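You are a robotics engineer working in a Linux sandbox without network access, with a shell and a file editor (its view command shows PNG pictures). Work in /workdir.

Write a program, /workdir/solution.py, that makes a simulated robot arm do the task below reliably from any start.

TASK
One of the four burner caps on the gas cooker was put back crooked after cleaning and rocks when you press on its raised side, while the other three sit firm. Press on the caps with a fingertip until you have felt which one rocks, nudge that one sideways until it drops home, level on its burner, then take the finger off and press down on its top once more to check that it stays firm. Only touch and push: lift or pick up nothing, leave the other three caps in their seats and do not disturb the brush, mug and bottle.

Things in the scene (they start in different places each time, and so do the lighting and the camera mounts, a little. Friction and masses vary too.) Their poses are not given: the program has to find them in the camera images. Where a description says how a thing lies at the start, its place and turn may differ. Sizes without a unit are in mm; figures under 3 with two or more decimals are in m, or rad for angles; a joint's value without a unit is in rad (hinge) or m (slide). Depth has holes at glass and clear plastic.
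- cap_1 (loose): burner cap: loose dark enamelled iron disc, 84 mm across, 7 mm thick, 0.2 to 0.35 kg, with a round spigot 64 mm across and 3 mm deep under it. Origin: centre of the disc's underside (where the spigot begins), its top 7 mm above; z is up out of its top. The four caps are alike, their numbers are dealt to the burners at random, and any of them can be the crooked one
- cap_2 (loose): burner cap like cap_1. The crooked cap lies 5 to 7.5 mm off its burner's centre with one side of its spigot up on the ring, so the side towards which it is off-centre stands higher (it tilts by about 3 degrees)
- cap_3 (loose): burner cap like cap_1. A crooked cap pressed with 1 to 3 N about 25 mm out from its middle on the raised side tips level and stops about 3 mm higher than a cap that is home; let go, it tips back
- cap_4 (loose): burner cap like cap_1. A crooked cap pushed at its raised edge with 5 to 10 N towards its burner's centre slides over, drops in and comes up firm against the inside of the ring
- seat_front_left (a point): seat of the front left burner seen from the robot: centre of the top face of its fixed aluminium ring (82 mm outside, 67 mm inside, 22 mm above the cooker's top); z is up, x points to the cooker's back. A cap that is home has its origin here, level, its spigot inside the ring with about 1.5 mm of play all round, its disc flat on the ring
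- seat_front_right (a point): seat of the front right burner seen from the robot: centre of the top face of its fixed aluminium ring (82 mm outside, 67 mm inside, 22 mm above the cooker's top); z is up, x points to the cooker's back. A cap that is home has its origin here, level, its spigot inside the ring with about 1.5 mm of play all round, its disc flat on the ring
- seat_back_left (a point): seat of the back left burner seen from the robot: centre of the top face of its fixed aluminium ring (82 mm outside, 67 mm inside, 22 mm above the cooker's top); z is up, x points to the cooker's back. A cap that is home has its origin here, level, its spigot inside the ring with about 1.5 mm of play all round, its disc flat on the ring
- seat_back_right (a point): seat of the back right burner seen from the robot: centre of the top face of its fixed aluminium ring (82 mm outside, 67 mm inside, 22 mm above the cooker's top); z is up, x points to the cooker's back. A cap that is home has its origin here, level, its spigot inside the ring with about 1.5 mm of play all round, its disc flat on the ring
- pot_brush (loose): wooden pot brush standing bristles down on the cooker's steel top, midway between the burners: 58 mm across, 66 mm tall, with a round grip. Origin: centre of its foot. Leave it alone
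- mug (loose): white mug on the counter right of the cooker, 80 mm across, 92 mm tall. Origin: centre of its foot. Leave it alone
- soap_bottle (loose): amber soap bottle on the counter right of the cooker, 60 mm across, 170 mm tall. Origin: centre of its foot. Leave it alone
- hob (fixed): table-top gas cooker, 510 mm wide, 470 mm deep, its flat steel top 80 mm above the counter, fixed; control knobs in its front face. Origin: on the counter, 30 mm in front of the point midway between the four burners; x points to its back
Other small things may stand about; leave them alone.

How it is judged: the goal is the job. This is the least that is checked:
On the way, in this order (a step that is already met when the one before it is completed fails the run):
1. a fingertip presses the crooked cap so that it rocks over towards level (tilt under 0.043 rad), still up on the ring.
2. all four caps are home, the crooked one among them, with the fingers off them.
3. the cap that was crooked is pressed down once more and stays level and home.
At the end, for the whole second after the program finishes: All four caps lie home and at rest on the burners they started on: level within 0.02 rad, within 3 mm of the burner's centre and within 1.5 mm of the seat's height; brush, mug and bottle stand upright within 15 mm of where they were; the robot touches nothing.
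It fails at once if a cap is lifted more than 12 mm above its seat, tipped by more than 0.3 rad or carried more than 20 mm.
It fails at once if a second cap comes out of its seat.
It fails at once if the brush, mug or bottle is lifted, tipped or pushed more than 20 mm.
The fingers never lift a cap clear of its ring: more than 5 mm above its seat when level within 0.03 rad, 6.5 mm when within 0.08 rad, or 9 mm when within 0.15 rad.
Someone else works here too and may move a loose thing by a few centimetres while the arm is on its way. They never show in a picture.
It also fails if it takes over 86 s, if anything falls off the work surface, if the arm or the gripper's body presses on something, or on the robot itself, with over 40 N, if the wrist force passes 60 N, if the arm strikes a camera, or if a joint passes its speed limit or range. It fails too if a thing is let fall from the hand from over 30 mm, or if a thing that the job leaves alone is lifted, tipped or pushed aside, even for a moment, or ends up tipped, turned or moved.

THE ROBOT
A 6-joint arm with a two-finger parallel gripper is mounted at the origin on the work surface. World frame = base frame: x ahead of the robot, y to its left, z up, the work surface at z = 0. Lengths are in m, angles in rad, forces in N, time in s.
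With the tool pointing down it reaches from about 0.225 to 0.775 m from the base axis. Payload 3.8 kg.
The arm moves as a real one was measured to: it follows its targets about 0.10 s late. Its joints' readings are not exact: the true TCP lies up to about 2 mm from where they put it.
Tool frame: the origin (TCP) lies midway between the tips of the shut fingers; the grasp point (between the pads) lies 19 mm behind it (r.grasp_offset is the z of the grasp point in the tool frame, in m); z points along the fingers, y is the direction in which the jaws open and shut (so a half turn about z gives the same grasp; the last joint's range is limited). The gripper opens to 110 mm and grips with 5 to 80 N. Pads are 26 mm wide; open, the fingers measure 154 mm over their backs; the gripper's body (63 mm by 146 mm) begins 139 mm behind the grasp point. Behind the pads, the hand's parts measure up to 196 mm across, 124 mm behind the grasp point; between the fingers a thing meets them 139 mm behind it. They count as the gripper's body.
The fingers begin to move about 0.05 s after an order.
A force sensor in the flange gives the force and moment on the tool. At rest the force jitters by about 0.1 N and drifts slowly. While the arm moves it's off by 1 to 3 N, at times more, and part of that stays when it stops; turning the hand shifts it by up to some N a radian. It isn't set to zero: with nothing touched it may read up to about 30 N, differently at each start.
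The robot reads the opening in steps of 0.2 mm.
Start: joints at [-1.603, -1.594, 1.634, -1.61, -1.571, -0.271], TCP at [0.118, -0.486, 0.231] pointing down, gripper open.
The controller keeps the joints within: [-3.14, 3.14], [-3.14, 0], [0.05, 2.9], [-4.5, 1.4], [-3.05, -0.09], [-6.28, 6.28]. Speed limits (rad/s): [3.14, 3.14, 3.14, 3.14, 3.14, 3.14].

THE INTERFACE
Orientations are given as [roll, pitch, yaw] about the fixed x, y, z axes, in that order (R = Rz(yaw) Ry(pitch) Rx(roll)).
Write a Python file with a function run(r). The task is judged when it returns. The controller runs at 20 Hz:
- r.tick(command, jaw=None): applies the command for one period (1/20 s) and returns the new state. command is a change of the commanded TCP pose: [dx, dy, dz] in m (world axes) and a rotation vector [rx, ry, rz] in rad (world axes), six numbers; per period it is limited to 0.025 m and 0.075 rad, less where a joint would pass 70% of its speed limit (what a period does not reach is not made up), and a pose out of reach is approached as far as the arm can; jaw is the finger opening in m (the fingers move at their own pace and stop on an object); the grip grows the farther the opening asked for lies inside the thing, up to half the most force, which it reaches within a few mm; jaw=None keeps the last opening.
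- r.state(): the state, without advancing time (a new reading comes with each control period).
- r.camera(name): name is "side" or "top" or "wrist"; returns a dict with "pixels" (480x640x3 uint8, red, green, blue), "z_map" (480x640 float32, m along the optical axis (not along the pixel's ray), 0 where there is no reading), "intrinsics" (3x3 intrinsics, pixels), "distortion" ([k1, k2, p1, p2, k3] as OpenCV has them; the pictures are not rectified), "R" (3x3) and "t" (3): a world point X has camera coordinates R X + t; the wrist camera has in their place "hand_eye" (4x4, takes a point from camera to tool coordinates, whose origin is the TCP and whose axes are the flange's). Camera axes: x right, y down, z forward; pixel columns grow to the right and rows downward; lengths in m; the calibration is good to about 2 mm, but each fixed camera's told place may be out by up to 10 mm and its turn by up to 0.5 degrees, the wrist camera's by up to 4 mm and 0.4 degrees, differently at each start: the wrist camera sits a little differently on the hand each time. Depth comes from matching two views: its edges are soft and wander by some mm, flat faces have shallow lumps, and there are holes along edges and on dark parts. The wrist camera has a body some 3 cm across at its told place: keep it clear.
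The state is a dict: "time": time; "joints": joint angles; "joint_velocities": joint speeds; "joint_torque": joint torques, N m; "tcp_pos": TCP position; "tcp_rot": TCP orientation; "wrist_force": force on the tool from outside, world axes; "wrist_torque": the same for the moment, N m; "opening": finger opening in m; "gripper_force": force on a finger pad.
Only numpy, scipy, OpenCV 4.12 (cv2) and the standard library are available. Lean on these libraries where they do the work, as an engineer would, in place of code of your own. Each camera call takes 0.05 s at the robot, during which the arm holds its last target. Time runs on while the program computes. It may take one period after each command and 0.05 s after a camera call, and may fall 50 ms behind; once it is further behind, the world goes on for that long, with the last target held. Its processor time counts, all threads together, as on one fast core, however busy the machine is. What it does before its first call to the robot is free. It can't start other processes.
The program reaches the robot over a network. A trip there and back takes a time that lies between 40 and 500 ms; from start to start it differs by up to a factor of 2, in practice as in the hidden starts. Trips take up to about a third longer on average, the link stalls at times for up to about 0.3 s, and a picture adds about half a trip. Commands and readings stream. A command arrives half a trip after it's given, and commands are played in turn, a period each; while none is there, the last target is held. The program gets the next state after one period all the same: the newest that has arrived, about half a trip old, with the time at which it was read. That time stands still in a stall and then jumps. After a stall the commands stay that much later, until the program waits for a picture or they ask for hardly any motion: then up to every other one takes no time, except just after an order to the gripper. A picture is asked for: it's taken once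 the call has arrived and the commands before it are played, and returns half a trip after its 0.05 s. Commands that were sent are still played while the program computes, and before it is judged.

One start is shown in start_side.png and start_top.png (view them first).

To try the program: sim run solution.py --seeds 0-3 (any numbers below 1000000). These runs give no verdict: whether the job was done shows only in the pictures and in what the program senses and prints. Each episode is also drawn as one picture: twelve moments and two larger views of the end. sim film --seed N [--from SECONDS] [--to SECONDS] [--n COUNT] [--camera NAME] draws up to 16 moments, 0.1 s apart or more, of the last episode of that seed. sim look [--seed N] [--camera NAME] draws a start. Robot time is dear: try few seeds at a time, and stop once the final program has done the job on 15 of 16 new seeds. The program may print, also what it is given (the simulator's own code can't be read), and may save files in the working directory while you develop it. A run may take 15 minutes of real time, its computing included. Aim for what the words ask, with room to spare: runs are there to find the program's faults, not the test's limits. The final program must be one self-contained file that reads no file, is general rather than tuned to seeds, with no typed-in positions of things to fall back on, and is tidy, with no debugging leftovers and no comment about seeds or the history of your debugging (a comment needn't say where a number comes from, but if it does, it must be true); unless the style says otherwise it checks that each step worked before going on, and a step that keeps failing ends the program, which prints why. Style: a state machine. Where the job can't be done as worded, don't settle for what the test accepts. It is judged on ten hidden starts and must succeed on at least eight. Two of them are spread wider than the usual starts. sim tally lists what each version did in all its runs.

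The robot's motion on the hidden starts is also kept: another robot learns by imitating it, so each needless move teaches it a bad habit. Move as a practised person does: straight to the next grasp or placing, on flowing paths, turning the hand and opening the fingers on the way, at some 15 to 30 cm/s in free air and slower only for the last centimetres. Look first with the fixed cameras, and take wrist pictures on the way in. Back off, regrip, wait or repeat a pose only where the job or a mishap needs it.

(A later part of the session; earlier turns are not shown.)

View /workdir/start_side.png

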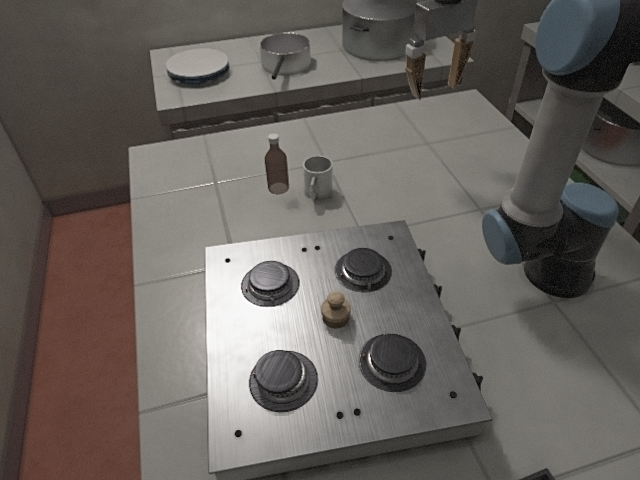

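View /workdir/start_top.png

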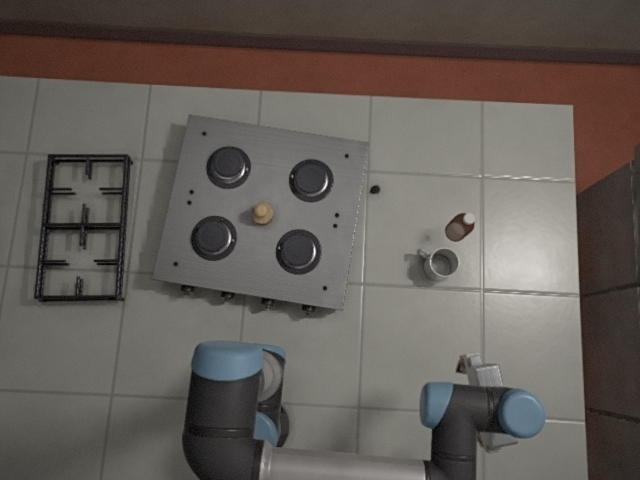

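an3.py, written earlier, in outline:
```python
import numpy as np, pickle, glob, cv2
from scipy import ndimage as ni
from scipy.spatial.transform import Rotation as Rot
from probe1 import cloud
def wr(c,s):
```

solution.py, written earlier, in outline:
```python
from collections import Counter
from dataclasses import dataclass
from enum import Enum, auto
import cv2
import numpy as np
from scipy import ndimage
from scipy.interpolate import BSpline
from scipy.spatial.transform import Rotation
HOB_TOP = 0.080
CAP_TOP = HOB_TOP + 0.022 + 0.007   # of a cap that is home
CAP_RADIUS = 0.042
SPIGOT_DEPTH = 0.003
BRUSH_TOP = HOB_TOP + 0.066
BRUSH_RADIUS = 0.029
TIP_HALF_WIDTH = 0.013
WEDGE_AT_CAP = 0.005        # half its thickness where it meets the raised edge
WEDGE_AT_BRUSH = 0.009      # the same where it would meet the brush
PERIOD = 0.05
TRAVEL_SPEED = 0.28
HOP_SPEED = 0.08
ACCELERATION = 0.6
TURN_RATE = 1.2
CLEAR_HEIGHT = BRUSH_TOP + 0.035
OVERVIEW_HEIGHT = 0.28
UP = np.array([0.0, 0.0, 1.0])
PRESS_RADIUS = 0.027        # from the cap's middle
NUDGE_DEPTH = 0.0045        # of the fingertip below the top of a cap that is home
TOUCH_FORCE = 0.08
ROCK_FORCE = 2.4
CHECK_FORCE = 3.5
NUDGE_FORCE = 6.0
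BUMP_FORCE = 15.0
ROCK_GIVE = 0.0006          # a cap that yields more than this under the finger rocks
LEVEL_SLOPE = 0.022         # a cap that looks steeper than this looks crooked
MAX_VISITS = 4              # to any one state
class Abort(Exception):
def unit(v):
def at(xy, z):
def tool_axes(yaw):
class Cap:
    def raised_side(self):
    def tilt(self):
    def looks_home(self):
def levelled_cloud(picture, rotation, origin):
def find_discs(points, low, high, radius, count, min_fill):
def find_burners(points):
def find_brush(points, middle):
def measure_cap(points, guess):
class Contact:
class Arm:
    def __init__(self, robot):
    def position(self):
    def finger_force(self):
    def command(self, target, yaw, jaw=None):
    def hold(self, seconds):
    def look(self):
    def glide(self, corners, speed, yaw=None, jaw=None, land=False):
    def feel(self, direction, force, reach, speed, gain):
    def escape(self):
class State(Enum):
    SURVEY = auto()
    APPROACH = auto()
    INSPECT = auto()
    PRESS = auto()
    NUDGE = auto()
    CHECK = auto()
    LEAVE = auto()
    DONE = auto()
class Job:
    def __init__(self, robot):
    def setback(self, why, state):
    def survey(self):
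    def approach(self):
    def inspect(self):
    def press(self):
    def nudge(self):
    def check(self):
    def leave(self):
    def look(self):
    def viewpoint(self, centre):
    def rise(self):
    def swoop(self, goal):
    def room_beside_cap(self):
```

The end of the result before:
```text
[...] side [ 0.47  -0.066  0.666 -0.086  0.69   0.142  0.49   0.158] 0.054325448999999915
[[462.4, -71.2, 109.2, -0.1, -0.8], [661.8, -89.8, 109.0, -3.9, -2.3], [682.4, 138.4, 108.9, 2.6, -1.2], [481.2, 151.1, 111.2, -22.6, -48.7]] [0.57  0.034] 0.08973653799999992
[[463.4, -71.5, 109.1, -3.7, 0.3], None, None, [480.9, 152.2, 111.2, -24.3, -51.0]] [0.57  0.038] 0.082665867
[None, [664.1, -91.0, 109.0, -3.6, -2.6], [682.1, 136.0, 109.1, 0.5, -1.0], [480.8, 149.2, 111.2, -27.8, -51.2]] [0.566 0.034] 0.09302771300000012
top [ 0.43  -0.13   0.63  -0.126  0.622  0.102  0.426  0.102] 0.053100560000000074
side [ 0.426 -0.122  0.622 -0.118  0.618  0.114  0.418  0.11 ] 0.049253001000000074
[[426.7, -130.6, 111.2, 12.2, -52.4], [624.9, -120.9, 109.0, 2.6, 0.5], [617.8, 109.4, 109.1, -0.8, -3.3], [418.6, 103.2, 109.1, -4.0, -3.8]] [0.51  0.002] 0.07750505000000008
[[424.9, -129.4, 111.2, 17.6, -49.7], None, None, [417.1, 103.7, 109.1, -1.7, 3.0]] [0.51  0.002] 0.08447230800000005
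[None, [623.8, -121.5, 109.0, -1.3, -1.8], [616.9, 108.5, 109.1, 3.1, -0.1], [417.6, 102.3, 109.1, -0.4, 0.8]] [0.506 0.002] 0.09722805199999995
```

```bash
cd /workdir; cat solution.py wrap.txt > dev.py; sim run dev.py --seeds 0-2
cat > lg.py <<'E'
import pickle,sys,numpy as np
np.set_printoptions(suppress=True,linewidth=200)
o=pickle.load(open(sys.argv[1],'rb'));c,h,sl=o['caps'][-1];u=sl/np.linalg.norm(sl);M=np.array([[*u,0],[-u[1],u[0],0],[0,0,1]]);c=np.r_[c,.109]
f0=None
for t,q,s in o['log']:
    if s['tcp_pos'][2]<.125 and t in sys.argv[2:]:
        if f0 is None:f0=s['wrist_force']
        print(t,'%.2f'%s['time'],(M@(q-c)*1e3).round(1)[[0,2]],(M@(s['tcp_pos']-c)*1e3).round(2),(M@(s['wrist_force']-f0)).round(1),round(2*s['gripper_force'],2))
E
python3 lg.py d/r_69300.pkl press nudge check leave
```

```text
seed 0: ran (14.62 s, 0.38 s of it while the program computed)
  peaks (forces smoothed over 0.04 s; joint_speed as a share of its limit): {'wrist_N': 7.42, 'joint_speed': 0.19}
  printed:
    d/r_928027.pkl
       [t 2.6 brush [ 0.53  -0.102] rel [-0.005  0.022]]
    cap tilts seen (rad): 0.002, 0.003, 0.005, 0.049
    pressed the cap at [0.446 0.001]: it gave 0.6 mm
       [t 5.9 brush [ 0.534 -0.106] rel [-0.001  0.018]]
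       [raised dir -36 deg, h 111.4, rocked z 0.11255233907287313]
    nudged it 11.6 mm, until it came up firm
    pressed it again: 3.5 mm lower, it gave 0.4 mm
       [t 13.2 brush [ 0.534 -0.106] rel [-0.001  0.018]]
    its tilt is now 0.001 rad
    done: the cap that rocked is home, level and firm
seed 1: ran (18.19 s, 0.41 s of it while the program computed)
  peaks (forces smoothed over 0.04 s; joint_speed as a share of its limit): {'wrist_N': 2.79, 'joint_speed': 0.21}
  printed:
    d/r_269678.pkl
       [t 3.0 brush [0.582 0.002] rel [ 0.026 -0.01 ]]
    cap tilts seen (rad): 0.004, 0.006, 0.008, 0.057
    pressed the cap at [ 0.67  -0.091]: it gave 0.5 mm
    the cap looks crooked but did not rock
       [raised dir -77 deg, h 111.1, rocked z None]
       [t 6.9 brush [ 0.578 -0.002] rel [ 0.022 -0.014]]
    cap tilts seen (rad): 0.004, 0.006, 0.008, 0.052
    pressed the cap at [ 0.669 -0.092]: it gave 0.4 mm
    the cap looks crooked but did not rock
       [raised dir -75 deg, h 111.1, rocked z None]
       [t 10.2 brush [ 0.578 -0.002] rel [ 0.022 -0.014]]
    cap tilts seen (rad): 0.004, 0.006, 0.008, 0.055
    pressed the cap at [ 0.67  -0.092]: it gave 0.5 mm
    the cap looks crooked but did not rock
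       [raised dir -76 deg, h 111.1, rocked z None]
       [t 13.5 brush [ 0.578 -0.002] rel [ 0.022 -0.014]]
    cap tilts seen (rad): 0.004, 0.006, 0.008, 0.056
    pressed the cap at [ 0.67  -0.092]: it gave 0.5 mm
    the cap looks crooked but did not rock
       [raised dir -76 deg, h 111.1, rocked z None]
    stopped in INSPECT: after 4 tries, the cap looks crooked but did not rock
seed 2: ran (16.75 s, 0.38 s of it while the program computed)
  peaks (forces smoothed over 0.04 s; joint_speed as a share of its limit): {'wrist_N': 9.84, 'joint_speed': 0.27}
  printed:
    d/r_69300.pkl
       [t 3.3 brush [0.566 0.034] rel [-0.015  0.003]]
    cap tilts seen (rad): 0.002, 0.003, 0.005, 0.052
    pressed the cap at [0.482 0.152]: it gave 1.3 mm
       [t 7.6 brush [0.57  0.034] rel [-0.011  0.003]]
       [raised dir -120 deg, h 111.3, rocked z 0.11221173440788423]
    nudged it 11.7 mm, until it came up firm
    pressed it again: 3.2 mm lower, it gave 0.4 mm
       [t 15.3 brush [0.57  0.034] rel [-0.011  0.003]]
    its tilt is now 0.003 rad
    done: the cap that rocked is home, level and firm
seed 0 drawn, picture: /workdir/pics/film_10_0.png
seed 1 drawn, picture: /workdir/pics/film_10_1.png
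seed 2 drawn, picture: /workdir/pics/film_10_2.png
3 run
press 4.92 [27.   7.7] [27.53  0.28 14.1 ] [0. 0. 0.] 0.0
press 4.96 [27.   7.2] [27.45  0.28 13.76] [ 0.2 -0.4  0.2] 0.0
press 5.01 [27.   7.2] [27.28  0.35 13.1 ] [0.1 0.2 0.4] 0.0
press 5.07 [27.   7.2] [27.14  0.23 11.49] [ 0.3 -0.4  0.2] 0.0
press 5.12 [27.   7.2] [27.09  0.09 10.03] [0.6 0.  0. ] 0.0
press 5.15 [27.   7.2] [27.06  0.03  9.2 ] [ 0.5 -0.2  0.3] 0.0
press 5.21 [27.   7.2] [27.04 -0.03  8.06] [ 0.4 -0.1  0.5] 0.0
press 5.27 [27.  7.] [27.03 -0.05  7.44] [0.  0.1 0.4] 0.0
press 5.32 [27.   6.8] [27.02 -0.04  7.25] [-0.4 -0.1  0.3] 0.0
press 5.36 [27.   6.6] [27.   -0.01  7.15] [-0.  -0.3  0.8] 0.0
press 5.42 [27.   6.4] [27.   -0.    6.98] [-0.  -0.9  0.9] 0.0
press 5.47 [27.   6.2] [27.   -0.01  6.8 ] [-0.1 -0.4  1. ] 0.0
press 5.52 [27.  6.] [27.   -0.    6.61] [ 0.1 -0.6  1.3] 0.0
press 5.57 [27.   5.8] [27.    0.    6.42] [-0.1 -0.3  0.8] 0.0
press 5.62 [27.   5.6] [27.   -0.    6.22] [ 0.1 -0.4  1.1] 0.0
press 5.66 [27.   5.4] [27.   -0.    6.06] [-0.1 -0.3  0.9] 0.0
press 5.72 [27.   5.2] [27.   -0.    5.83] [ 0.1 -0.2  1. ] 0.0
press 5.76 [27.  5.] [27.   -0.    5.66] [-0.2 -0.2  1.1] 0.0
press 5.81 [27.   4.8] [27.    0.    5.46] [-0.1 -0.3  1. ] 0.0
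press 5.86 [27.   4.6] [26.99 -0.01  5.26] [ 0.5 -0.2  1.1] 0.0
press 5.92 [27.   4.4] [27.   -0.    5.02] [ 0.1 -0.4  1.1] 0.0
press 5.97 [27.   4.2] [27.   -0.    4.82] [ 0.1 -0.5  1. ] 0.0
press 6.01 [27.  4.] [27.   -0.01  4.66] [-0.  -0.4  1.1] 0.0
press 6.07 [27.   3.8] [27.   -0.    4.43] [-0.1 -0.5  1.4] 0.27
press 6.12 [27.   3.7] [26.99  0.02  4.25] [ 0.1 -0.7  1.8] 1.01
press 6.17 [27.   3.7] [26.99  0.04  4.09] [ 0.2 -0.4  2.2] 1.26
press 6.22 [27.   3.6] [27.    0.05  3.94] [ 0.3 -0.1  2.1] 1.32
press 6.27 [27.   3.6] [27.    0.06  3.85] [0.3 0.2 2.4] 1.38
press 6.32 [27.   3.6] [27.01  0.06  3.78] [ 0.5 -0.1  2.2] 1.41
press 6.36 [27.   3.5] [27.    0.07  3.76] [ 0.5 -0.2  2. ] 1.44
press 6.42 [27.   3.5] [27.01  0.07  3.71] [0.3 0.1 2.2] 1.47
press 6.47 [27.   3.5] [27.01  0.07  3.68] [ 0.4 -0.2  2.4] 1.52
press 6.51 [27.   3.4] [27.02  0.08  3.65] [ 0.5 -0.4  2.5] 1.55
press 6.57 [27.   3.4] [27.01  0.07  3.6 ] [ 0.4 -0.4  2.2] 1.57
press 6.62 [27.   3.4] [27.02  0.08  3.57] [ 0.8 -0.3  2.4] 1.63
press 6.66 [27.   3.3] [27.02  0.08  3.55] [ 0.8 -0.2  2.7] 1.67
press 6.72 [27.   3.3] [27.03  0.08  3.5 ] [ 0.4 -0.1  2.5] 1.73
press 6.77 [27.   3.3] [27.04  0.09  3.47] [ 0.5 -0.1  2.3] 1.79
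press 6.82 [27.   3.2] [27.04  0.09  3.45] [ 0.4 -0.2  2.7] 1.85
press 6.86 [27.   3.2] [27.05  0.09  3.43] [ 0.6 -0.3  2.8] 1.89
press 6.92 [27.   3.2] [27.03  0.09  3.4 ] [0.4 0.  2.9] 1.88
press 6.95 [27.   3.2] [27.04  0.1   3.38] [ 0.6 -0.1  2.3] 1.93
press 7.01 [27.   3.1] [27.04  0.1   3.35] [ 0.5 -0.1  2.9] 2.01
press 7.06 [27.   3.1] [27.04  0.1   3.33] [ 0.4 -0.1  2.8] 1.97
press 7.12 [27.   3.1] [27.04  0.1   3.3 ] [ 0.8 -0.2  2.8] 2.08
press 7.17 [27.   3.1] [27.03  0.1   3.28] [ 0.8 -0.2  2.7] 2.16
press 7.22 [27.   3.1] [27.04  0.11  3.26] [ 0.6 -0.3  3. ] 2.24
press 7.27 [27.  3.] [27.03  0.11  3.24] [ 0.6 -0.4  3.2] 2.24
press 7.32 [27.  3.] [27.03  0.11  3.23] [ 1.1 -0.8  3. ] 2.34
press 7.37 [27.  3.] [27.03  0.12  3.21] [ 0.8 -0.6  3.3] 2.43
press 7.42 [27.  3.] [27.03  0.11  3.2 ] [ 0.6 -0.2  3. ] 2.51
press 7.46 [27.  3.] [27.03  0.11  3.19] [ 0.5 -0.7  3.5] 2.58
nudge 7.73 [27.   3.9] [27.04  0.12  3.17] [ 0.9 -0.4  3.5] 2.66
nudge 7.78 [27.3  6.1] [27.04  0.13  3.19] [ 0.5 -0.3  3.2] 2.64
nudge 7.83 [28.6  9.4] [27.08  0.05  3.49] [0.5 0.2 1.5] 1.34
nudge 7.88 [31.3 12.1] [27.18 -0.01  4.56] [ 0.1 -0.1  0.2] 0.03
nudge 7.92 [34.9 13.6] [27.68 -0.09  6.21] [-0.4 -0.4  0.1] 0.0
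nudge 7.98 [38.7 14.2] [29.32 -0.04  9.23] [-0.9 -0.4  1. ] 0.0
nudge 8.03 [42.5 14.1] [31.8   0.05 11.55] [-1.  -0.5  1.3] 0.0
nudge 8.08 [46.2 13.1] [35.01  0.09 13.05] [-0.8 -0.8  1.6] 0.0
nudge 8.13 [49.4 11. ] [38.63  0.07 13.71] [-0.4 -0.4  1.3] 0.0
nudge 8.18 [51.7  7.9] [42.31  0.14 13.66] [0.5 0.3 1.5] 0.0
nudge 8.23 [53.   4.6] [45.81  0.15 12.61] [ 0.1 -0.5  1.5] 0.0
nudge 8.28 [53.5  1.9] [48.78  0.16 10.57] [ 0.4 -0.4  1.2] 0.0
nudge 8.33 [53.8 -0.2] [51.    0.13  7.79] [ 0.3 -0.1  0.7] 0.0
nudge 8.38 [53.9 -1.7] [52.44  0.05  4.86] [ 0.3 -0.1  0.7] 0.0
nudge 8.43 [54.  -2.8] [53.16 -0.    2.67] [0.1 0.9 0.5] 0.0
nudge 8.48 [54.  -3.7] [53.68 -0.04  0.19] [0.  0.7 0.3] 0.0
nudge 8.52 [54.  -4.3] [53.83 -0.03 -0.92] [0.3 0.2 0.5] 0.0
nudge 8.58 [53.6 -4.3] [53.96 -0.02 -2.62] [ 0.1 -0.1 -0.4] 0.0
nudge 8.63 [53.2 -4.3] [54.   -0.05 -3.52] [0.5 0.1 0.3] 0.0
nudge 8.68 [52.8 -4.3] [53.84 -0.09 -4.03] [-0.1  0.1  0.5] 0.0
nudge 8.73 [52.4 -4.3] [53.56 -0.05 -4.22] [-0.   0.2 -0.2] 0.0
nudge 8.78 [52.  -4.3] [53.19 -0.02 -4.27] [0.1 0.  0.2] 0.0
nudge 8.82 [51.6 -4.3] [52.87 -0.01 -4.28] [0.2 0.5 0.5] 0.0
nudge 8.88 [51.2 -4.3] [52.41 -0.   -4.29] [0.1 0.1 0.5] 0.0
nudge 8.93 [50.8 -4.3] [52.01 -0.   -4.28] [-0.4  0.3  0.4] 0.0
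nudge 8.97 [50.4 -4.3] [51.68 -0.01 -4.29] [0.  0.4 0.6] 0.0
nudge 9.03 [50.  -4.3] [51.21 -0.   -4.29] [ 0.1 -0.5  0.1] 0.0
nudge 9.07 [49.6 -4.3] [50.88 -0.   -4.29] [ 0.1 -0.4  0.7] 0.0
nudge 9.13 [49.2 -4.3] [50.45  0.   -4.29] [ 0.2 -0.   0.1] 0.0
nudge 9.18 [48.8 -4.3] [50.07 -0.   -4.29] [0.1 0.1 0.1] 0.0
nudge 9.23 [48.4 -4.3] [49.67 -0.   -4.29] [ 0.1 -0.   0.4] 0.0
nudge 9.28 [48.  -4.3] [49.28  0.   -4.29] [0.4 0.3 0.2] 0.0
nudge 9.33 [47.6 -4.3] [48.88 -0.01 -4.29] [ 0.3 -0.1  0.2] 0.0
nudge 9.38 [47.2 -4.3] [48.48 -0.   -4.29] [ 0.6 -0.4  0.7] 0.0
nudge 9.43 [46.8 -4.3] [48.15  0.   -4.29] [ 0.1 -0.2  0.7] 0.0
nudge 9.48 [46.4 -4.3] [47.67 -0.01 -4.29] [ 0.2 -0.6  0.5] 0.0
nudge 9.53 [46.  -4.3] [47.27 -0.   -4.29] [0.5 0.1 0.8] 0.0
nudge 9.58 [45.6 -4.3] [46.87 -0.01 -4.29] [0.2 0.1 0.4] 0.0
nudge 9.62 [45.2 -4.3] [46.61 -0.   -4.29] [ 0.4 -0.3  0.4] 0.1
nudge 9.62 [44.8 -4.3] [46.61 -0.   -4.29] [ 0.4 -0.3  0.4] 0.1
nudge 9.72 [44.8 -4.3] [45.77  0.   -4.29] [0.5 0.1 0.3] 0.17
nudge 9.78 [44.4 -4.3] [45.42 -0.   -4.3 ] [ 0.3 -0.3  0.6] 0.17
nudge 9.83 [44.  -4.3] [45.23 -0.01 -4.29] [ 0.4 -0.1  0.7] 0.17
nudge 9.88 [43.6 -4.3] [44.96 -0.   -4.3 ] [ 0.1 -0.2  0.3] 0.18
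nudge 9.93 [43.2 -4.3] [44.59 -0.   -4.29] [ 0.6 -0.1  0.1] 0.07
nudge 9.97 [42.8 -4.3] [44.29  0.01 -4.29] [0.8 0.5 0.5] 0.29
nudge 10.03 [42.4 -4.3] [43.83 -0.   -4.29] [ 0.3 -0.5  1.1] 0.21
nudge 10.07 [42.  -4.3] [43.5   0.   -4.29] [ 0.6 -0.1  0.2] 0.23
nudge 10.13 [41.6 -4.3] [43.03 -0.   -4.29] [0.6 0.1 0.3] 0.22
nudge 10.18 [41.2 -4.3] [42.64  0.   -4.3 ] [ 1.  -0.1  0.3] 0.17
nudge 10.23 [40.8 -4.3] [42.24 -0.   -4.3 ] [ 0.8 -0.2  0.3] 0.17
nudge 10.28 [40.4 -4.3] [41.82 -0.   -4.29] [ 0.  -0.   0.4] 0.04
nudge 10.32 [40.  -4.3] [41.5  -0.01 -4.29] [ 0.5  0.3 -0.1] 0.29
nudge 10.38 [39.6 -4.3] [41.03  0.   -4.29] [ 0.  -0.5  0.7] 0.31
nudge 10.43 [39.2 -4.3] [40.63  0.   -4.29] [ 0.2 -0.   0.7] 0.0
nudge 10.48 [38.8 -4.3] [40.21 -0.   -4.29] [ 0.4 -0.2 -0. ] 0.0
nudge 10.53 [38.4 -4.3] [39.81 -0.   -4.29] [ 0.3 -0.3  0.1] 0.0
nudge 10.58 [38.  -4.3] [39.41  0.   -4.28] [0.5 0.5 0.2] 0.0
nudge 10.63 [37.6 -4.3] [39.02 -0.   -4.29] [ 0.7 -0.4 -0.4] 0.27
nudge 10.68 [37.2 -4.3] [38.66 -0.   -4.3 ] [ 0.4 -0.3  0.1] 0.39
nudge 10.73 [36.8 -4.3] [38.26  0.   -4.3 ] [ 0.3 -0.3  0.4] 0.48
nudge 10.78 [36.4 -4.3] [37.86  0.   -4.3 ] [ 0.4 -0.1  0.5] 0.49
nudge 10.83 [36.  -4.3] [37.46  0.   -4.3 ] [ 1.  -0.1  0.6] 0.45
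nudge 10.88 [35.6 -4.3] [37.06  0.01 -4.3 ] [ 1.2 -0.3  0.4] 0.42
nudge 10.93 [35.2 -4.3] [36.66  0.01 -4.29] [ 0.9 -0.1  0.3] 0.43
nudge 10.98 [34.8 -4.3] [36.26  0.01 -4.3 ] [0.6 0.1 0.4] 0.61
nudge 11.03 [34.4 -4.3] [35.94 -0.   -4.32] [2.2 0.3 0.5] 1.55
nudge 11.08 [34.  -4.3] [35.66 -0.02 -4.35] [ 3.2 -0.2  1. ] 2.62
nudge 11.12 [33.8 -4.3] [35.44 -0.05 -4.39] [ 4.2 -0.5  1.2] 3.72
nudge 11.18 [33.5 -4.3] [35.19 -0.06 -4.44] [ 6.  -0.6  1.3] 5.49
nudge 11.23 [33.4 -4.3] [35.01 -0.06 -4.48] [ 7.6 -1.4  1.5] 7.0
check 11.28 [34.2 -4.2] [34.87 -0.07 -4.52] [ 8.8 -1.6  2.4] 8.34
check 11.33 [36.2 -3.4] [34.77 -0.06 -4.55] [ 9.9 -1.6  2. ] 9.41
check 11.38 [37.9 -0.5] [34.84 -0.03 -4.56] [ 9.8 -1.   2.2] 9.18
check 11.43 [38.4  3.3] [35.24 -0.09 -4.41] [ 5.2 -1.1  1.1] 5.42
check 11.48 [38.  7.] [35.99 -0.13 -3.54] [-0.  -0.1 -0.3] 0.31
check 11.53 [35.9 10.1] [36.87 -0.15 -1.89] [ 0.  -0.1 -1.1] 0.0
check 11.58 [32.5 11.7] [37.81 -0.11  1.58] [ 0.1  0.5 -1.3] 0.0
check 11.63 [28.8 12.2] [37.62 -0.06  5.03] [ 0.3 -0.5 -0.3] 0.0
check 11.68 [25. 12.] [36.24  0.06  8.18] [ 1.3 -0.2  0.3] 0.0
check 11.72 [21.7 11.1] [34.16  0.14 10.12] [ 0.  -0.2  1.8] 0.0
check 11.78 [19.5  9.7] [30.99  0.16 11.41] [-0.1 -0.   1.4] 0.0
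check 11.83 [18.4  8.1] [26.88  0.17 11.86] [0.4 0.4 1.3] 0.0
check 11.88 [17.8  6.7] [23.62  0.11 11.38] [0.2 0.4 0.9] 0.0
check 11.93 [17.6  5.6] [21.06  0.04 10.29] [-0.7  0.1  1.4] 0.0
check 11.98 [17.5  4.8] [19.38 -0.01  8.9 ] [-0.5 -0.5  1.2] 0.0
check 12.03 [17.5  4.2] [18.4  -0.07  7.54] [-0.2  0.4  0.5] 0.0
check 12.08 [17.5  4.2] [17.91 -0.1   6.3 ] [-0.4 -0.   0.4] 0.0
check 12.13 [17.5  4.2] [17.68 -0.11  5.31] [-0.4 -0.1 -0.4] 0.0
check 12.18 [17.5  4.2] [17.59 -0.11  4.73] [-0.6 -0.2 -0. ] 0.0
check 12.23 [17.5  4.1] [17.56 -0.12  4.33] [-0.1  0.4  0.6] 0.0
check 12.28 [17.5  3.9] [17.53 -0.1   4.24] [-0.  -0.   0.5] 0.0
check 12.33 [17.5  3.8] [17.51 -0.07  4.2 ] [-0.2  0.1  0.3] 0.0
check 12.38 [17.5  3.6] [17.51 -0.06  4.11] [ 0.1 -0.1  0.6] 0.0
check 12.43 [17.5  3.5] [17.51 -0.06  3.98] [ 0.3 -0.1  0.8] 0.0
check 12.48 [17.5  3.3] [17.51 -0.06  3.84] [0.  0.2 0.5] 0.0
check 12.53 [17.5  3.2] [17.51 -0.06  3.69] [ 0.2 -0.   0.3] 0.0
check 12.58 [17.5  3. ] [17.51 -0.06  3.54] [0.2 0.  0.4] 0.0
check 12.62 [17.5  2.9] [17.51 -0.05  3.42] [ 0.1 -0.   0.7] 0.0
check 12.68 [17.5  2.7] [17.51 -0.06  3.24] [ 0.2 -0.3  0.8] 0.0
check 12.73 [17.5  2.6] [17.51 -0.06  3.09] [ 0.2 -0.   0.5] 0.0
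check 12.78 [17.5  2.4] [17.51 -0.06  2.94] [-0.1 -0.1  0.7] 0.0
check 12.83 [17.5  2.3] [17.51 -0.06  2.8 ] [-0.2 -0.2  0.9] 0.0
check 12.88 [17.5  2.1] [17.51 -0.06  2.64] [-0.  -0.2  0.7] 0.0
check 12.93 [17.5  2. ] [17.51 -0.06  2.49] [ 0.6 -0.2  0.6] 0.0
check 12.98 [17.5  1.8] [17.51 -0.07  2.34] [ 0.3 -0.   0.2] 0.0
check 13.03 [17.5  1.7] [17.51 -0.06  2.19] [-0.1  0.1  0.3] 0.0
check 13.08 [17.5  1.5] [17.51 -0.06  2.04] [0.  0.2 0.2] 0.0
check 13.12 [17.5  1.4] [17.51 -0.07  1.92] [-0.3 -0.2  0.8] 0.0
check 13.18 [17.5  1.2] [17.51 -0.06  1.77] [ 0.2 -0.   0.8] 0.0
check 13.22 [17.5  1.1] [17.51 -0.07  1.62] [ 0.1 -0.2  0.7] 0.0
check 13.28 [17.5  0.9] [17.51 -0.06  1.47] [-0.3 -0.3  1.1] 0.0
check 13.33 [17.5  0.8] [17.51 -0.06  1.29] [ 0.3 -0.4  0.8] 0.0
check 13.38 [17.5  0.6] [17.51 -0.06  1.14] [ 0.4 -0.2  0.7] 0.0
check 13.43 [17.5  0.5] [17.51 -0.06  1.01] [ 0.3 -0.1  0.8] 0.0
check 13.48 [17.5  0.3] [17.51 -0.06  0.84] [ 0.4 -0.2  0.9] 0.0
check 13.53 [17.5  0.2] [17.51 -0.06  0.69] [-0.  -0.5  0.5] 0.0
check 13.58 [17.5  0. ] [17.51 -0.07  0.54] [ 0.5 -0.2  0.6] 0.0
check 13.62 [17.5 -0.1] [17.51 -0.06  0.41] [ 0.1 -0.1  0.9] 0.08
check 13.68 [17.5 -0.2] [17.5  -0.04  0.29] [ 0.  -0.1  1.9] 1.02
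check 13.72 [17.5 -0.3] [17.48 -0.02  0.18] [ 0.3 -0.5  2.4] 2.01
check 13.78 [17.5 -0.3] [17.47  0.    0.08] [ 0.2 -0.6  3.5] 3.16
check 13.83 [17.5 -0.3] [17.46  0.01  0.04] [ 0.4 -1.1  4.7] 3.78
check 13.88 [17.5 -0.3] [17.46  0.02  0.01] [ 0.6 -1.2  4.6] 4.14
check 13.93 [17.5 -0.3] [17.45  0.03 -0.02] [ 0.7 -0.8  4.7] 4.49
check 13.98 [17.5 -0.3] [17.45  0.04 -0.03] [ 0.7 -1.2  4.9] 4.63
check 14.03 [17.5 -0.3] [17.45  0.03 -0.03] [ 0.8 -1.   4.7] 4.67
check 14.08 [17.5 -0.3] [17.45  0.04 -0.03] [ 0.7 -1.5  5.2] 4.67
check 14.12 [17.5 -0.3] [17.45  0.04 -0.04] [ 1.1 -1.1  4.7] 4.66
check 14.18 [17.5 -0.3] [17.44  0.03 -0.03] [ 0.7 -1.4  5.2] 4.66
check 14.22 [17.5 -0.3] [17.44  0.04 -0.02] [ 0.8 -1.1  5.3] 4.66
leave 14.28 [17.5  0.6] [17.44  0.03 -0.03] [ 0.7 -1.1  5. ] 4.66
leave 14.33 [17.5  2.8] [17.45  0.04 -0.02] [ 0.4 -1.5  5.5] 4.66
leave 14.38 [17.5  6.4] [17.48 -0.02  0.06] [ 0.5 -0.8  3.8] 3.41
leave 14.43 [17.4 11.3] [17.51 -0.08  0.48] [-0.1  0.3 -0.1] 0.03
leave 14.48 [17.2 17.5] [17.58 -0.21  2.16] [ 0.3 -0.3 -0.1] 0.0
leave 14.53 [16.8 25.1] [17.57 -0.3   5.02] [ 0.4 -0.7 -1.6] 0.0
leave 14.58 [16.1 34. ] [17.5  -0.46  9.21] [-0.7 -1.2 -0.7] 0.0
leave 14.62 [15. 44.] [17.35 -0.71 13.73] [-0.2 -0.5 -0.2] 0.0
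```

```bash
cd /workdir; python3 lg.py d/r_269678.pkl press | awk '$NF>0' | head -32; echo; python3 lg.py d/r_928027.pkl press nudge check| awk '$NF>0'
```

```text
press 5.66 [25.5  3.3] [25.5   0.18  3.95] [-0.4 -1.2  0.9] 0.3
press 5.72 [25.5  3.3] [25.53  0.19  3.76] [-0.5 -1.2  1.5] 1.22
press 5.77 [25.5  3.2] [25.54  0.21  3.64] [-0.6 -1.7  2.3] 2.03
press 5.82 [25.5  3.2] [25.55  0.23  3.57] [-0.4 -1.4  2.8] 2.52
press 5.86 [25.5  4.1] [25.56  0.24  3.54] [-0.4 -1.4  2.9] 2.72
press 5.92 [25.5  6.3] [25.56  0.24  3.56] [-0.1 -1.7  2.8] 2.67
press 5.96 [25.4  9.9] [25.51  0.17  3.79] [-0.3 -1.3  0.9] 0.98
press 8.95 [26.7  3.4] [26.72 -0.61  3.96] [-0.5 -1.1  0.7] 0.47
press 8.99 [26.7  3.3] [26.73 -0.6   3.83] [-0.8 -1.1  1.3] 1.15
press 9.05 [26.7  3.3] [26.75 -0.57  3.69] [-0.6 -1.3  2.3] 2.09
press 9.09 [26.7  3.3] [26.76 -0.56  3.62] [-0.6 -1.6  2.7] 2.52
press 9.15 [26.7  4.1] [26.77 -0.55  3.58] [-0.7 -1.2  3.2] 2.8
press 9.19 [26.7  6.3] [26.77 -0.54  3.59] [-0.6 -1.5  3.1] 2.82
press 9.24 [26.6  9.9] [26.72 -0.61  3.84] [-0.7 -1.1  0.9] 1.02
press 12.23 [26.9  3.5] [26.88 -0.26  4.07] [-0.3 -1.   0.3] 0.1
press 12.29 [26.9  3.4] [26.89 -0.24  3.87] [-0.2 -0.7  1.5] 0.94
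press 12.34 [26.9  3.4] [26.92 -0.22  3.75] [ 0.1 -1.1  1.8] 1.73
press 12.39 [26.9  3.3] [26.93 -0.21  3.67] [ 0.  -1.   2.3] 2.23
press 12.43 [26.9  3.3] [26.94 -0.2   3.65] [ 0.  -1.5  2.8] 2.45
press 12.49 [26.9  4.2] [26.94 -0.19  3.61] [-0.4 -1.4  3.3] 2.64
press 12.54 [26.9  6.4] [26.94 -0.2   3.64] [-0.3 -1.6  2.6] 2.53
press 12.59 [26.8 10. ] [26.88 -0.26  3.97] [-0.9 -0.5  0.5] 0.45
press 15.63 [27.   3.6] [27.01  0.    3.97] [ 0.  -1.1  0.1] 0.49
press 15.68 [27.   3.5] [27.01  0.01  3.87] [-0.4 -1.2  0.9] 0.98
press 15.74 [27.   3.4] [27.03  0.04  3.79] [-0.6 -1.3  1.5] 1.56
press 15.78 [27.   3.4] [27.03  0.05  3.72] [-0.4 -1.7  1.5] 1.89
press 15.84 [27.   3.4] [27.04  0.06  3.69] [-0.2 -1.6  2.1] 2.16
press 15.89 [27.   3.4] [27.05  0.06  3.67] [-0.6 -1.7  1.9] 2.3
press 15.93 [27.   3.4] [27.05  0.06  3.65] [-0.6 -1.8  2.4] 2.4
press 15.99 [27.   3.3] [27.05  0.06  3.64] [-0.3 -1.6  2.4] 2.49
press 16.03 [27.   4.2] [27.06  0.07  3.63] [-0.6 -2.3  2.3] 2.55
press 16.08 [27.   6.4] [27.06  0.06  3.65] [-0.3 -1.6  2.3] 2.53

press 5.42 [27.   3.5] [27.    0.    4.06] [ 0.2 -0.8 -0. ] 0.19
press 5.47 [27.   3.4] [27.02  0.01  3.92] [ 0.  -0.6  0.8] 0.81
press 5.52 [27.   3.4] [27.05  0.01  3.75] [-0.1 -1.1  1.8] 1.75
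press 5.57 [27.   3.3] [27.09  0.03  3.66] [-0.  -1.1  2.2] 2.29
press 5.62 [27.   3.3] [27.11  0.03  3.58] [-0.3 -0.6  2.3] 2.39
press 5.67 [27.   3.3] [27.12  0.03  3.55] [ 0.1 -0.8  2.6] 2.44
press 5.72 [27.   3.3] [27.14  0.03  3.53] [ 0.2 -0.9  2.5] 2.49
press 5.77 [27.   3.3] [27.15  0.03  3.51] [ 0.2 -0.8  2. ] 2.51
nudge 6.04 [27.   4.2] [27.15  0.03  3.5 ] [ 0.3 -0.9  2.4] 2.53
nudge 6.09 [27.3  6.4] [27.11  0.02  3.56] [ 0.4 -0.7  1.7] 2.3
nudge 6.12 [28.6  9.7] [27.06  0.    3.81] [-0.4 -0.6  0.7] 1.38
nudge 7.34 [50.  -3.9] [51.15  0.   -3.95] [ 0.9 -0.5 -0.5] 0.1
nudge 7.38 [49.6 -3.9] [50.84 -0.   -3.93] [ 1.3 -0.6 -0.2] 0.47
nudge 7.43 [49.2 -3.9] [50.47  0.   -3.91] [ 0.8 -0.4 -0.3] 0.24
nudge 7.48 [48.8 -3.9] [50.05 -0.   -3.92] [ 0.9 -0.2 -0.5] 0.23
nudge 7.54 [48.4 -3.9] [49.6  -0.   -3.91] [ 0.8  0.5 -0.2] 0.44
nudge 7.58 [48.  -3.9] [49.35  0.   -3.91] [ 0.9  0.1 -0.5] 0.36
nudge 7.63 [47.6 -3.9] [48.88  0.   -3.9 ] [ 1.  -0.2 -0.3] 0.39
nudge 7.68 [47.2 -3.9] [48.47  0.   -3.91] [ 0.7 -0.4 -0.2] 0.39
nudge 7.73 [46.8 -3.9] [48.07  0.   -3.91] [ 0.7  0.2 -0.3] 0.35
nudge 7.78 [46.4 -3.9] [47.67  0.01 -3.91] [ 0.9  0.3 -1. ] 0.34
nudge 7.84 [46.  -3.9] [47.2   0.   -3.91] [ 1.   0.  -0.2] 0.15
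nudge 7.89 [45.6 -3.9] [46.79 -0.   -3.92] [ 1.2  0.1 -0.2] 0.41
nudge 7.93 [45.2 -3.9] [46.48 -0.   -3.91] [ 0.9  0.2 -0.3] 0.31
nudge 7.99 [44.8 -3.9] [46.02 -0.   -3.91] [ 1.1 -0.8 -0.3] 0.34
nudge 8.19 [43.2 -3.9] [44.35 -0.   -3.94] [ 0.6 -0.   0.1] 0.17
nudge 8.23 [42.8 -3.9] [44.06  0.   -3.92] [ 1.3 -0.2  0.2] 0.67
nudge 8.28 [42.4 -3.9] [43.72 -0.   -3.89] [ 1.  -0.5 -0.2] 0.57
nudge 8.34 [42.  -3.9] [43.26 -0.   -3.88] [ 0.9 -0.7  0.6] 0.6
nudge 8.39 [41.6 -3.9] [42.85  0.   -3.89] [ 1.2 -0.9  0.2] 0.65
nudge 8.44 [41.2 -3.9] [42.45 -0.01 -3.89] [ 0.7 -0.8 -0.1] 0.67
nudge 8.49 [40.8 -3.9] [42.05 -0.   -3.89] [ 1.4 -0.4 -0.2] 0.66
nudge 8.52 [40.4 -3.9] [41.85 -0.   -3.9 ] [ 0.9 -0.5 -0.4] 0.65
nudge 8.52 [40.  -3.9] [41.85 -0.   -3.9 ] [ 0.9 -0.5 -0.4] 0.65
nudge 8.63 [40.  -3.9] [40.99  0.   -3.86] [ 2.3 -0.6 -0.7] 1.53
nudge 8.68 [39.6 -3.9] [40.82  0.   -3.81] [ 2.6 -0.6 -0.3] 2.02
nudge 8.74 [39.3 -3.9] [40.6   0.01 -3.75] [ 3.6 -0.5  0.1] 2.81
nudge 8.78 [39.  -3.9] [40.43  0.01 -3.7 ] [ 4.5  0.1 -0.1] 3.51
nudge 8.84 [38.8 -3.9] [40.19  0.01 -3.63] [ 5.3 -0.2  0.2] 4.48
nudge 8.88 [38.6 -3.9] [40.05  0.01 -3.57] [ 5.9 -0.2 -0.1] 5.12
nudge 8.93 [38.5 -3.9] [39.9   0.03 -3.51] [ 6.3 -0.4  0.2] 5.8
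nudge 8.97 [38.4 -3.9] [39.8   0.03 -3.46] [ 7.7 -0.5  0.4] 6.27
check 9.03 [39.2 -3.9] [39.69  0.03 -3.4 ] [ 8.  -0.3  0.8] 6.79
check 9.07 [41.2 -3. ] [39.64  0.02 -3.37] [ 7.9 -0.3  0.5] 6.97
check 9.14 [42.9 -0.1] [39.98 -0.02 -3.31] [ 4.9 -0.   0.6] 4.7
check 9.18 [43.4  3.6] [40.52 -0.01 -3.04] [ 1.7 -0.6 -0.6] 1.42
check 11.53 [22.3 -0.1] [22.3   0.02  0.39] [-0.1 -0.9  0.4] 0.25
check 11.58 [22.3 -0.2] [22.32  0.03  0.26] [-0.  -0.6  0.8] 1.23
check 11.64 [22.3 -0.2] [22.35  0.04  0.15] [-0.7 -1.2  2.6] 2.43
check 11.68 [22.3 -0.2] [22.37  0.05  0.09] [-0.7 -0.6  3.2] 3.15
check 11.74 [22.3 -0.3] [22.39  0.06  0.04] [-0.9 -0.9  3.4] 3.75
check 11.79 [22.3 -0.3] [22.39  0.06  0.01] [-0.8 -0.7  3.2] 4.08
check 11.82 [22.3 -0.3] [22.4   0.06  0.  ] [-0.9 -0.7  4.4] 4.23
check 11.89 [22.3 -0.3] [22.4   0.07 -0.01] [-0.5 -0.8  3.9] 4.37
check 11.93 [22.3 -0.3] [22.4   0.07 -0.01] [-1.1 -0.9  4.2] 4.39
check 11.99 [22.3 -0.3] [22.4   0.06 -0.01] [-1.1 -0.7  4.4] 4.39
check 12.03 [22.3 -0.3] [22.4   0.07 -0.  ] [-0.9 -1.   4.1] 4.39
check 12.08 [22.3 -0.3] [22.41  0.07 -0.  ] [-1.2 -1.1  4.3] 4.39
check 12.13 [22.3 -0.3] [22.4   0.07 -0.01] [-1.3 -1.1  3.9] 4.39
```

```bash
cd /workdir; cat > an5.py <<'E'
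from an3 import *
def tool(c):
    c=dict(c);M=np.linalg.inv(c['hand_eye']);c['R']=M[:3,:3];c['t']=M[:3,3];return cloud(c)[c['z_map']>0]
ims=[]
for f in sorted(glob.glob('d/r_*')):
    o=pickle.load(open(f,'rb'));print(f);row=[]
    for n,c,s in o['pics'][2:5]:
        P=tool(c);P=P[(abs(P[:,0])<.02)&(abs(P[:,1])<.1)&(P[:,2]>-.1)&(P[:,2]<.01)]
        im=np.zeros((450,640),'uint8');im[((P[:,2]+.1)*3000).astype(int),(P[:,1]*3000+320).astype(int)]=255
        P=P[(P[:,2]>-.06)&(P[:,2]<-.015)];im[(P[:,0]*3000+385).astype(int),(P[:,1]*3000+320).astype(int)]=255;row.append(im)
        x=np.percentile(P[:,0],30);F=P[abs(P[:,0]-x)<.002];x=np.median(F[:,0])
        mids=[np.mean(np.percentile(F[abs(F[:,2]-z)<.003,1],[2,98])) for z in np.arange(-.055,-.019,.005)]
        print(round(s['opening'],3),len(F),round(x*1e3,2),(np.array(mids)*1e3).round(1),round(np.mean(mids)*1e3,2),end=' ')
        I=P[(P[:,0]>x+.005)&(P[:,0]<x+.016)]
        if s['opening']>.1: print('inner',np.median(I[I[:,1]>0,1]),np.median(I[I[:,1]<0,1]),(np.median(I[I[:,1]>0,1])+np.median(I[I[:,1]<0,1]))*500,(I[:,1]>0).sum(),end='')
        print()
    ims.append(np.hstack(row))
cv2.imwrite('v.png',np.vstack(ims))
E
python3 an5.py
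```

View /workdir/v.png

```text
d/r_269678.pkl
0.111 2119 -9.92 [3.4 3.7 2.7 2.5 3.7 3.9 3.5 3.1] 3.33 inner 0.05880291458420782 -0.05146653293540164 3.668190824403089 288
0.001 1909 -10.3 [3.5 4.2 4.2 3.8 3.8 3.  2.7 3.1] 3.54 
0.001 1919 -10.34 [3.8 4.1 3.8 3.7 3.7 4.  3.5 3.7] 3.77 
d/r_69300.pkl
0.111 2077 -8.37 [ 0.5 -0.2  1.   0.6 -0.  -0.2 -1.1  1.1] 0.2 inner 0.05470792552503171 -0.05487785396341285 -0.08496421919056835 265
0.001 2085 -8.93 [ 0.9  0.1  0.2  0.9 -0.1  0.1 -0.1 -0.1] 0.23 
0.001 1999 -8.81 [ 0.3 -0.1 -0.2  0.3 -0.4 -0.2  0.4  0.2] 0.04 
d/r_928027.pkl
0.111 2016 -9.23 [-0.3 -1.   0.  -0.9 -0.2 -1.9 -0.8  0.2] -0.6 inner 0.0547468031825393 -0.05553478558450227 -0.3939912009814847 229
0.001 2046 -9.76 [ 0.3 -0.1 -0.5  0.4  0.1 -0.1  0.6 -0.2] 0.07 
0.001 1944 -9.7 [-0.4 -0.7 -0.8 -0.4 -0.5  0.3 -0.2 -0.5] -0.41
```

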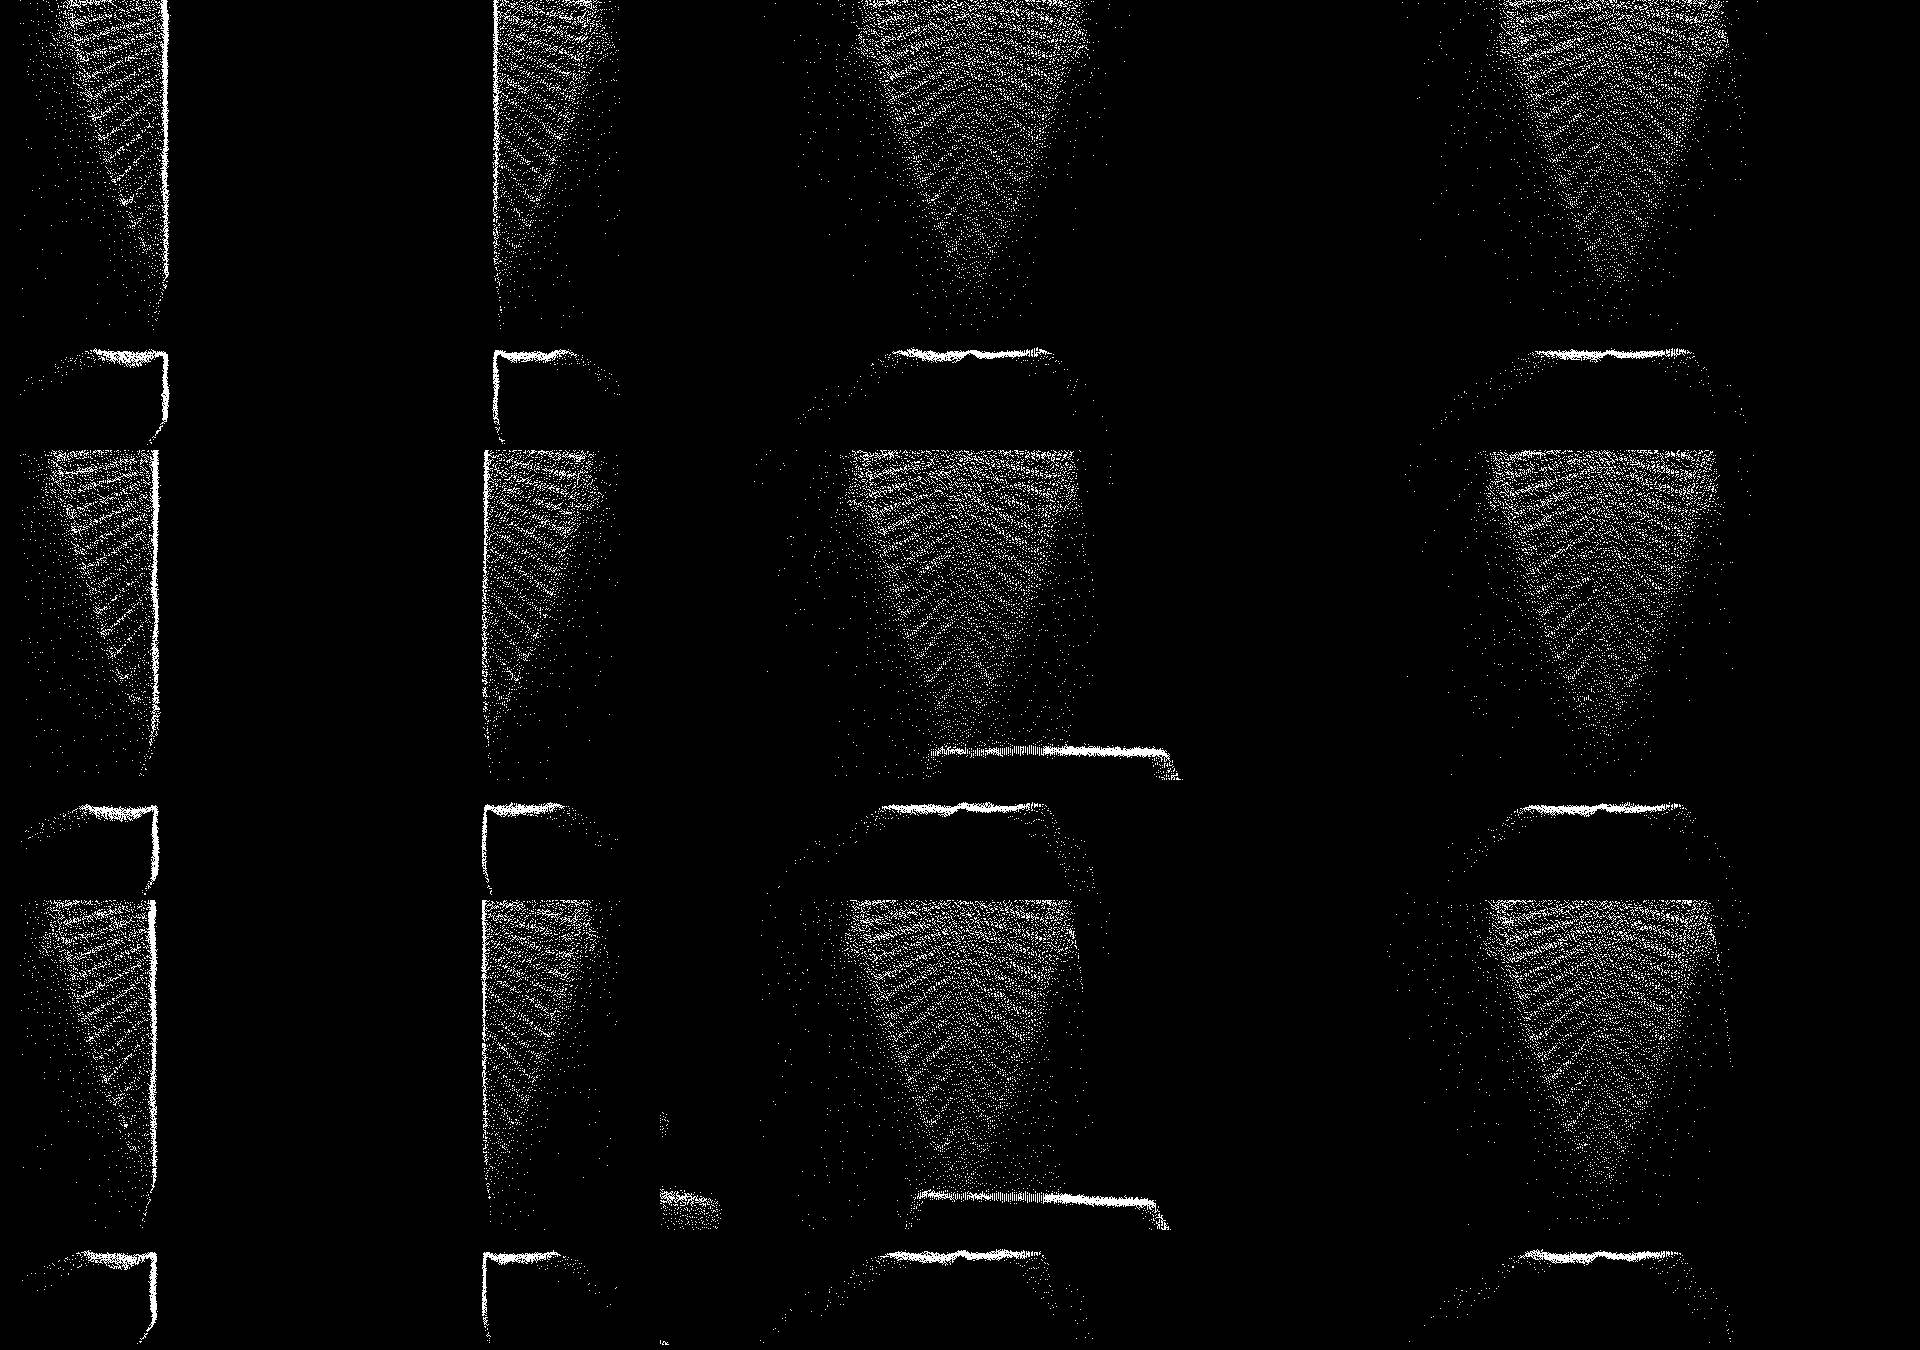

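```bash
cd /workdir; cat > off2.py <<'E'
import pickle,glob,time
from solution import *
np.set_printoptions(suppress=True,linewidth=200)
for f in sorted(glob.glob('d/p1*')):
    o=pickle.load(open(f,'rb'));A=[];b=[];fs=[]
    for w in o['w']:
      for c,s in((w[2],w[3]),):
        T=Rotation.from_euler('xyz',s['tcp_rot']).as_matrix();e=c['hand_eye']
        P=levelled_cloud(c,T@e[:3,:3],T@e[:3,3]+s['tcp_pos'])
        for i,g in enumerate(o['B']):
            k=measure_cap(P,g[:2])
            if k is not None:
                r=np.zeros((2,10));r[:,2*i:2*i+2]=np.eye(2);r[:,8:]=T[:2,:2];A.append(r);b.append(k.centre)
        Q=(P-s['tcp_pos'])@T;Q=Q[(abs(Q[:,0])<.02)&(abs(Q[:,1])<.1)&(Q[:,2]>-.06)&(Q[:,2]<-.02)]
        x=np.percentile(Q[:,0],30);F=Q[abs(Q[:,0]-x)<.002];fs.append([x,np.mean(np.percentile(F[:,1],[2,98]))])
    A=np.vstack(A);b=np.hstack(b);x=np.linalg.lstsq(A,b,rcond=None)[0];print(x[8:]*1e3,(A@x-b).std()*1e3,np.mean(fs,0)*1e3,np.std(fs,0)*1e3)
E
python3 off2.py
```

```text
[4.04192139 4.54587663] 0.8179361292544033 [-10.87123764   2.96077339] [0.3237205  0.23442582]
[4.09305722 1.58958829] 0.5989437554879535 [-9.1174217   0.44398174] [0.30986123 0.25655122]
[1.73093965 1.13421034] 0.5754516284857683 [-12.55297475   0.07911754] [0.32581445 0.1386479 ]
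```

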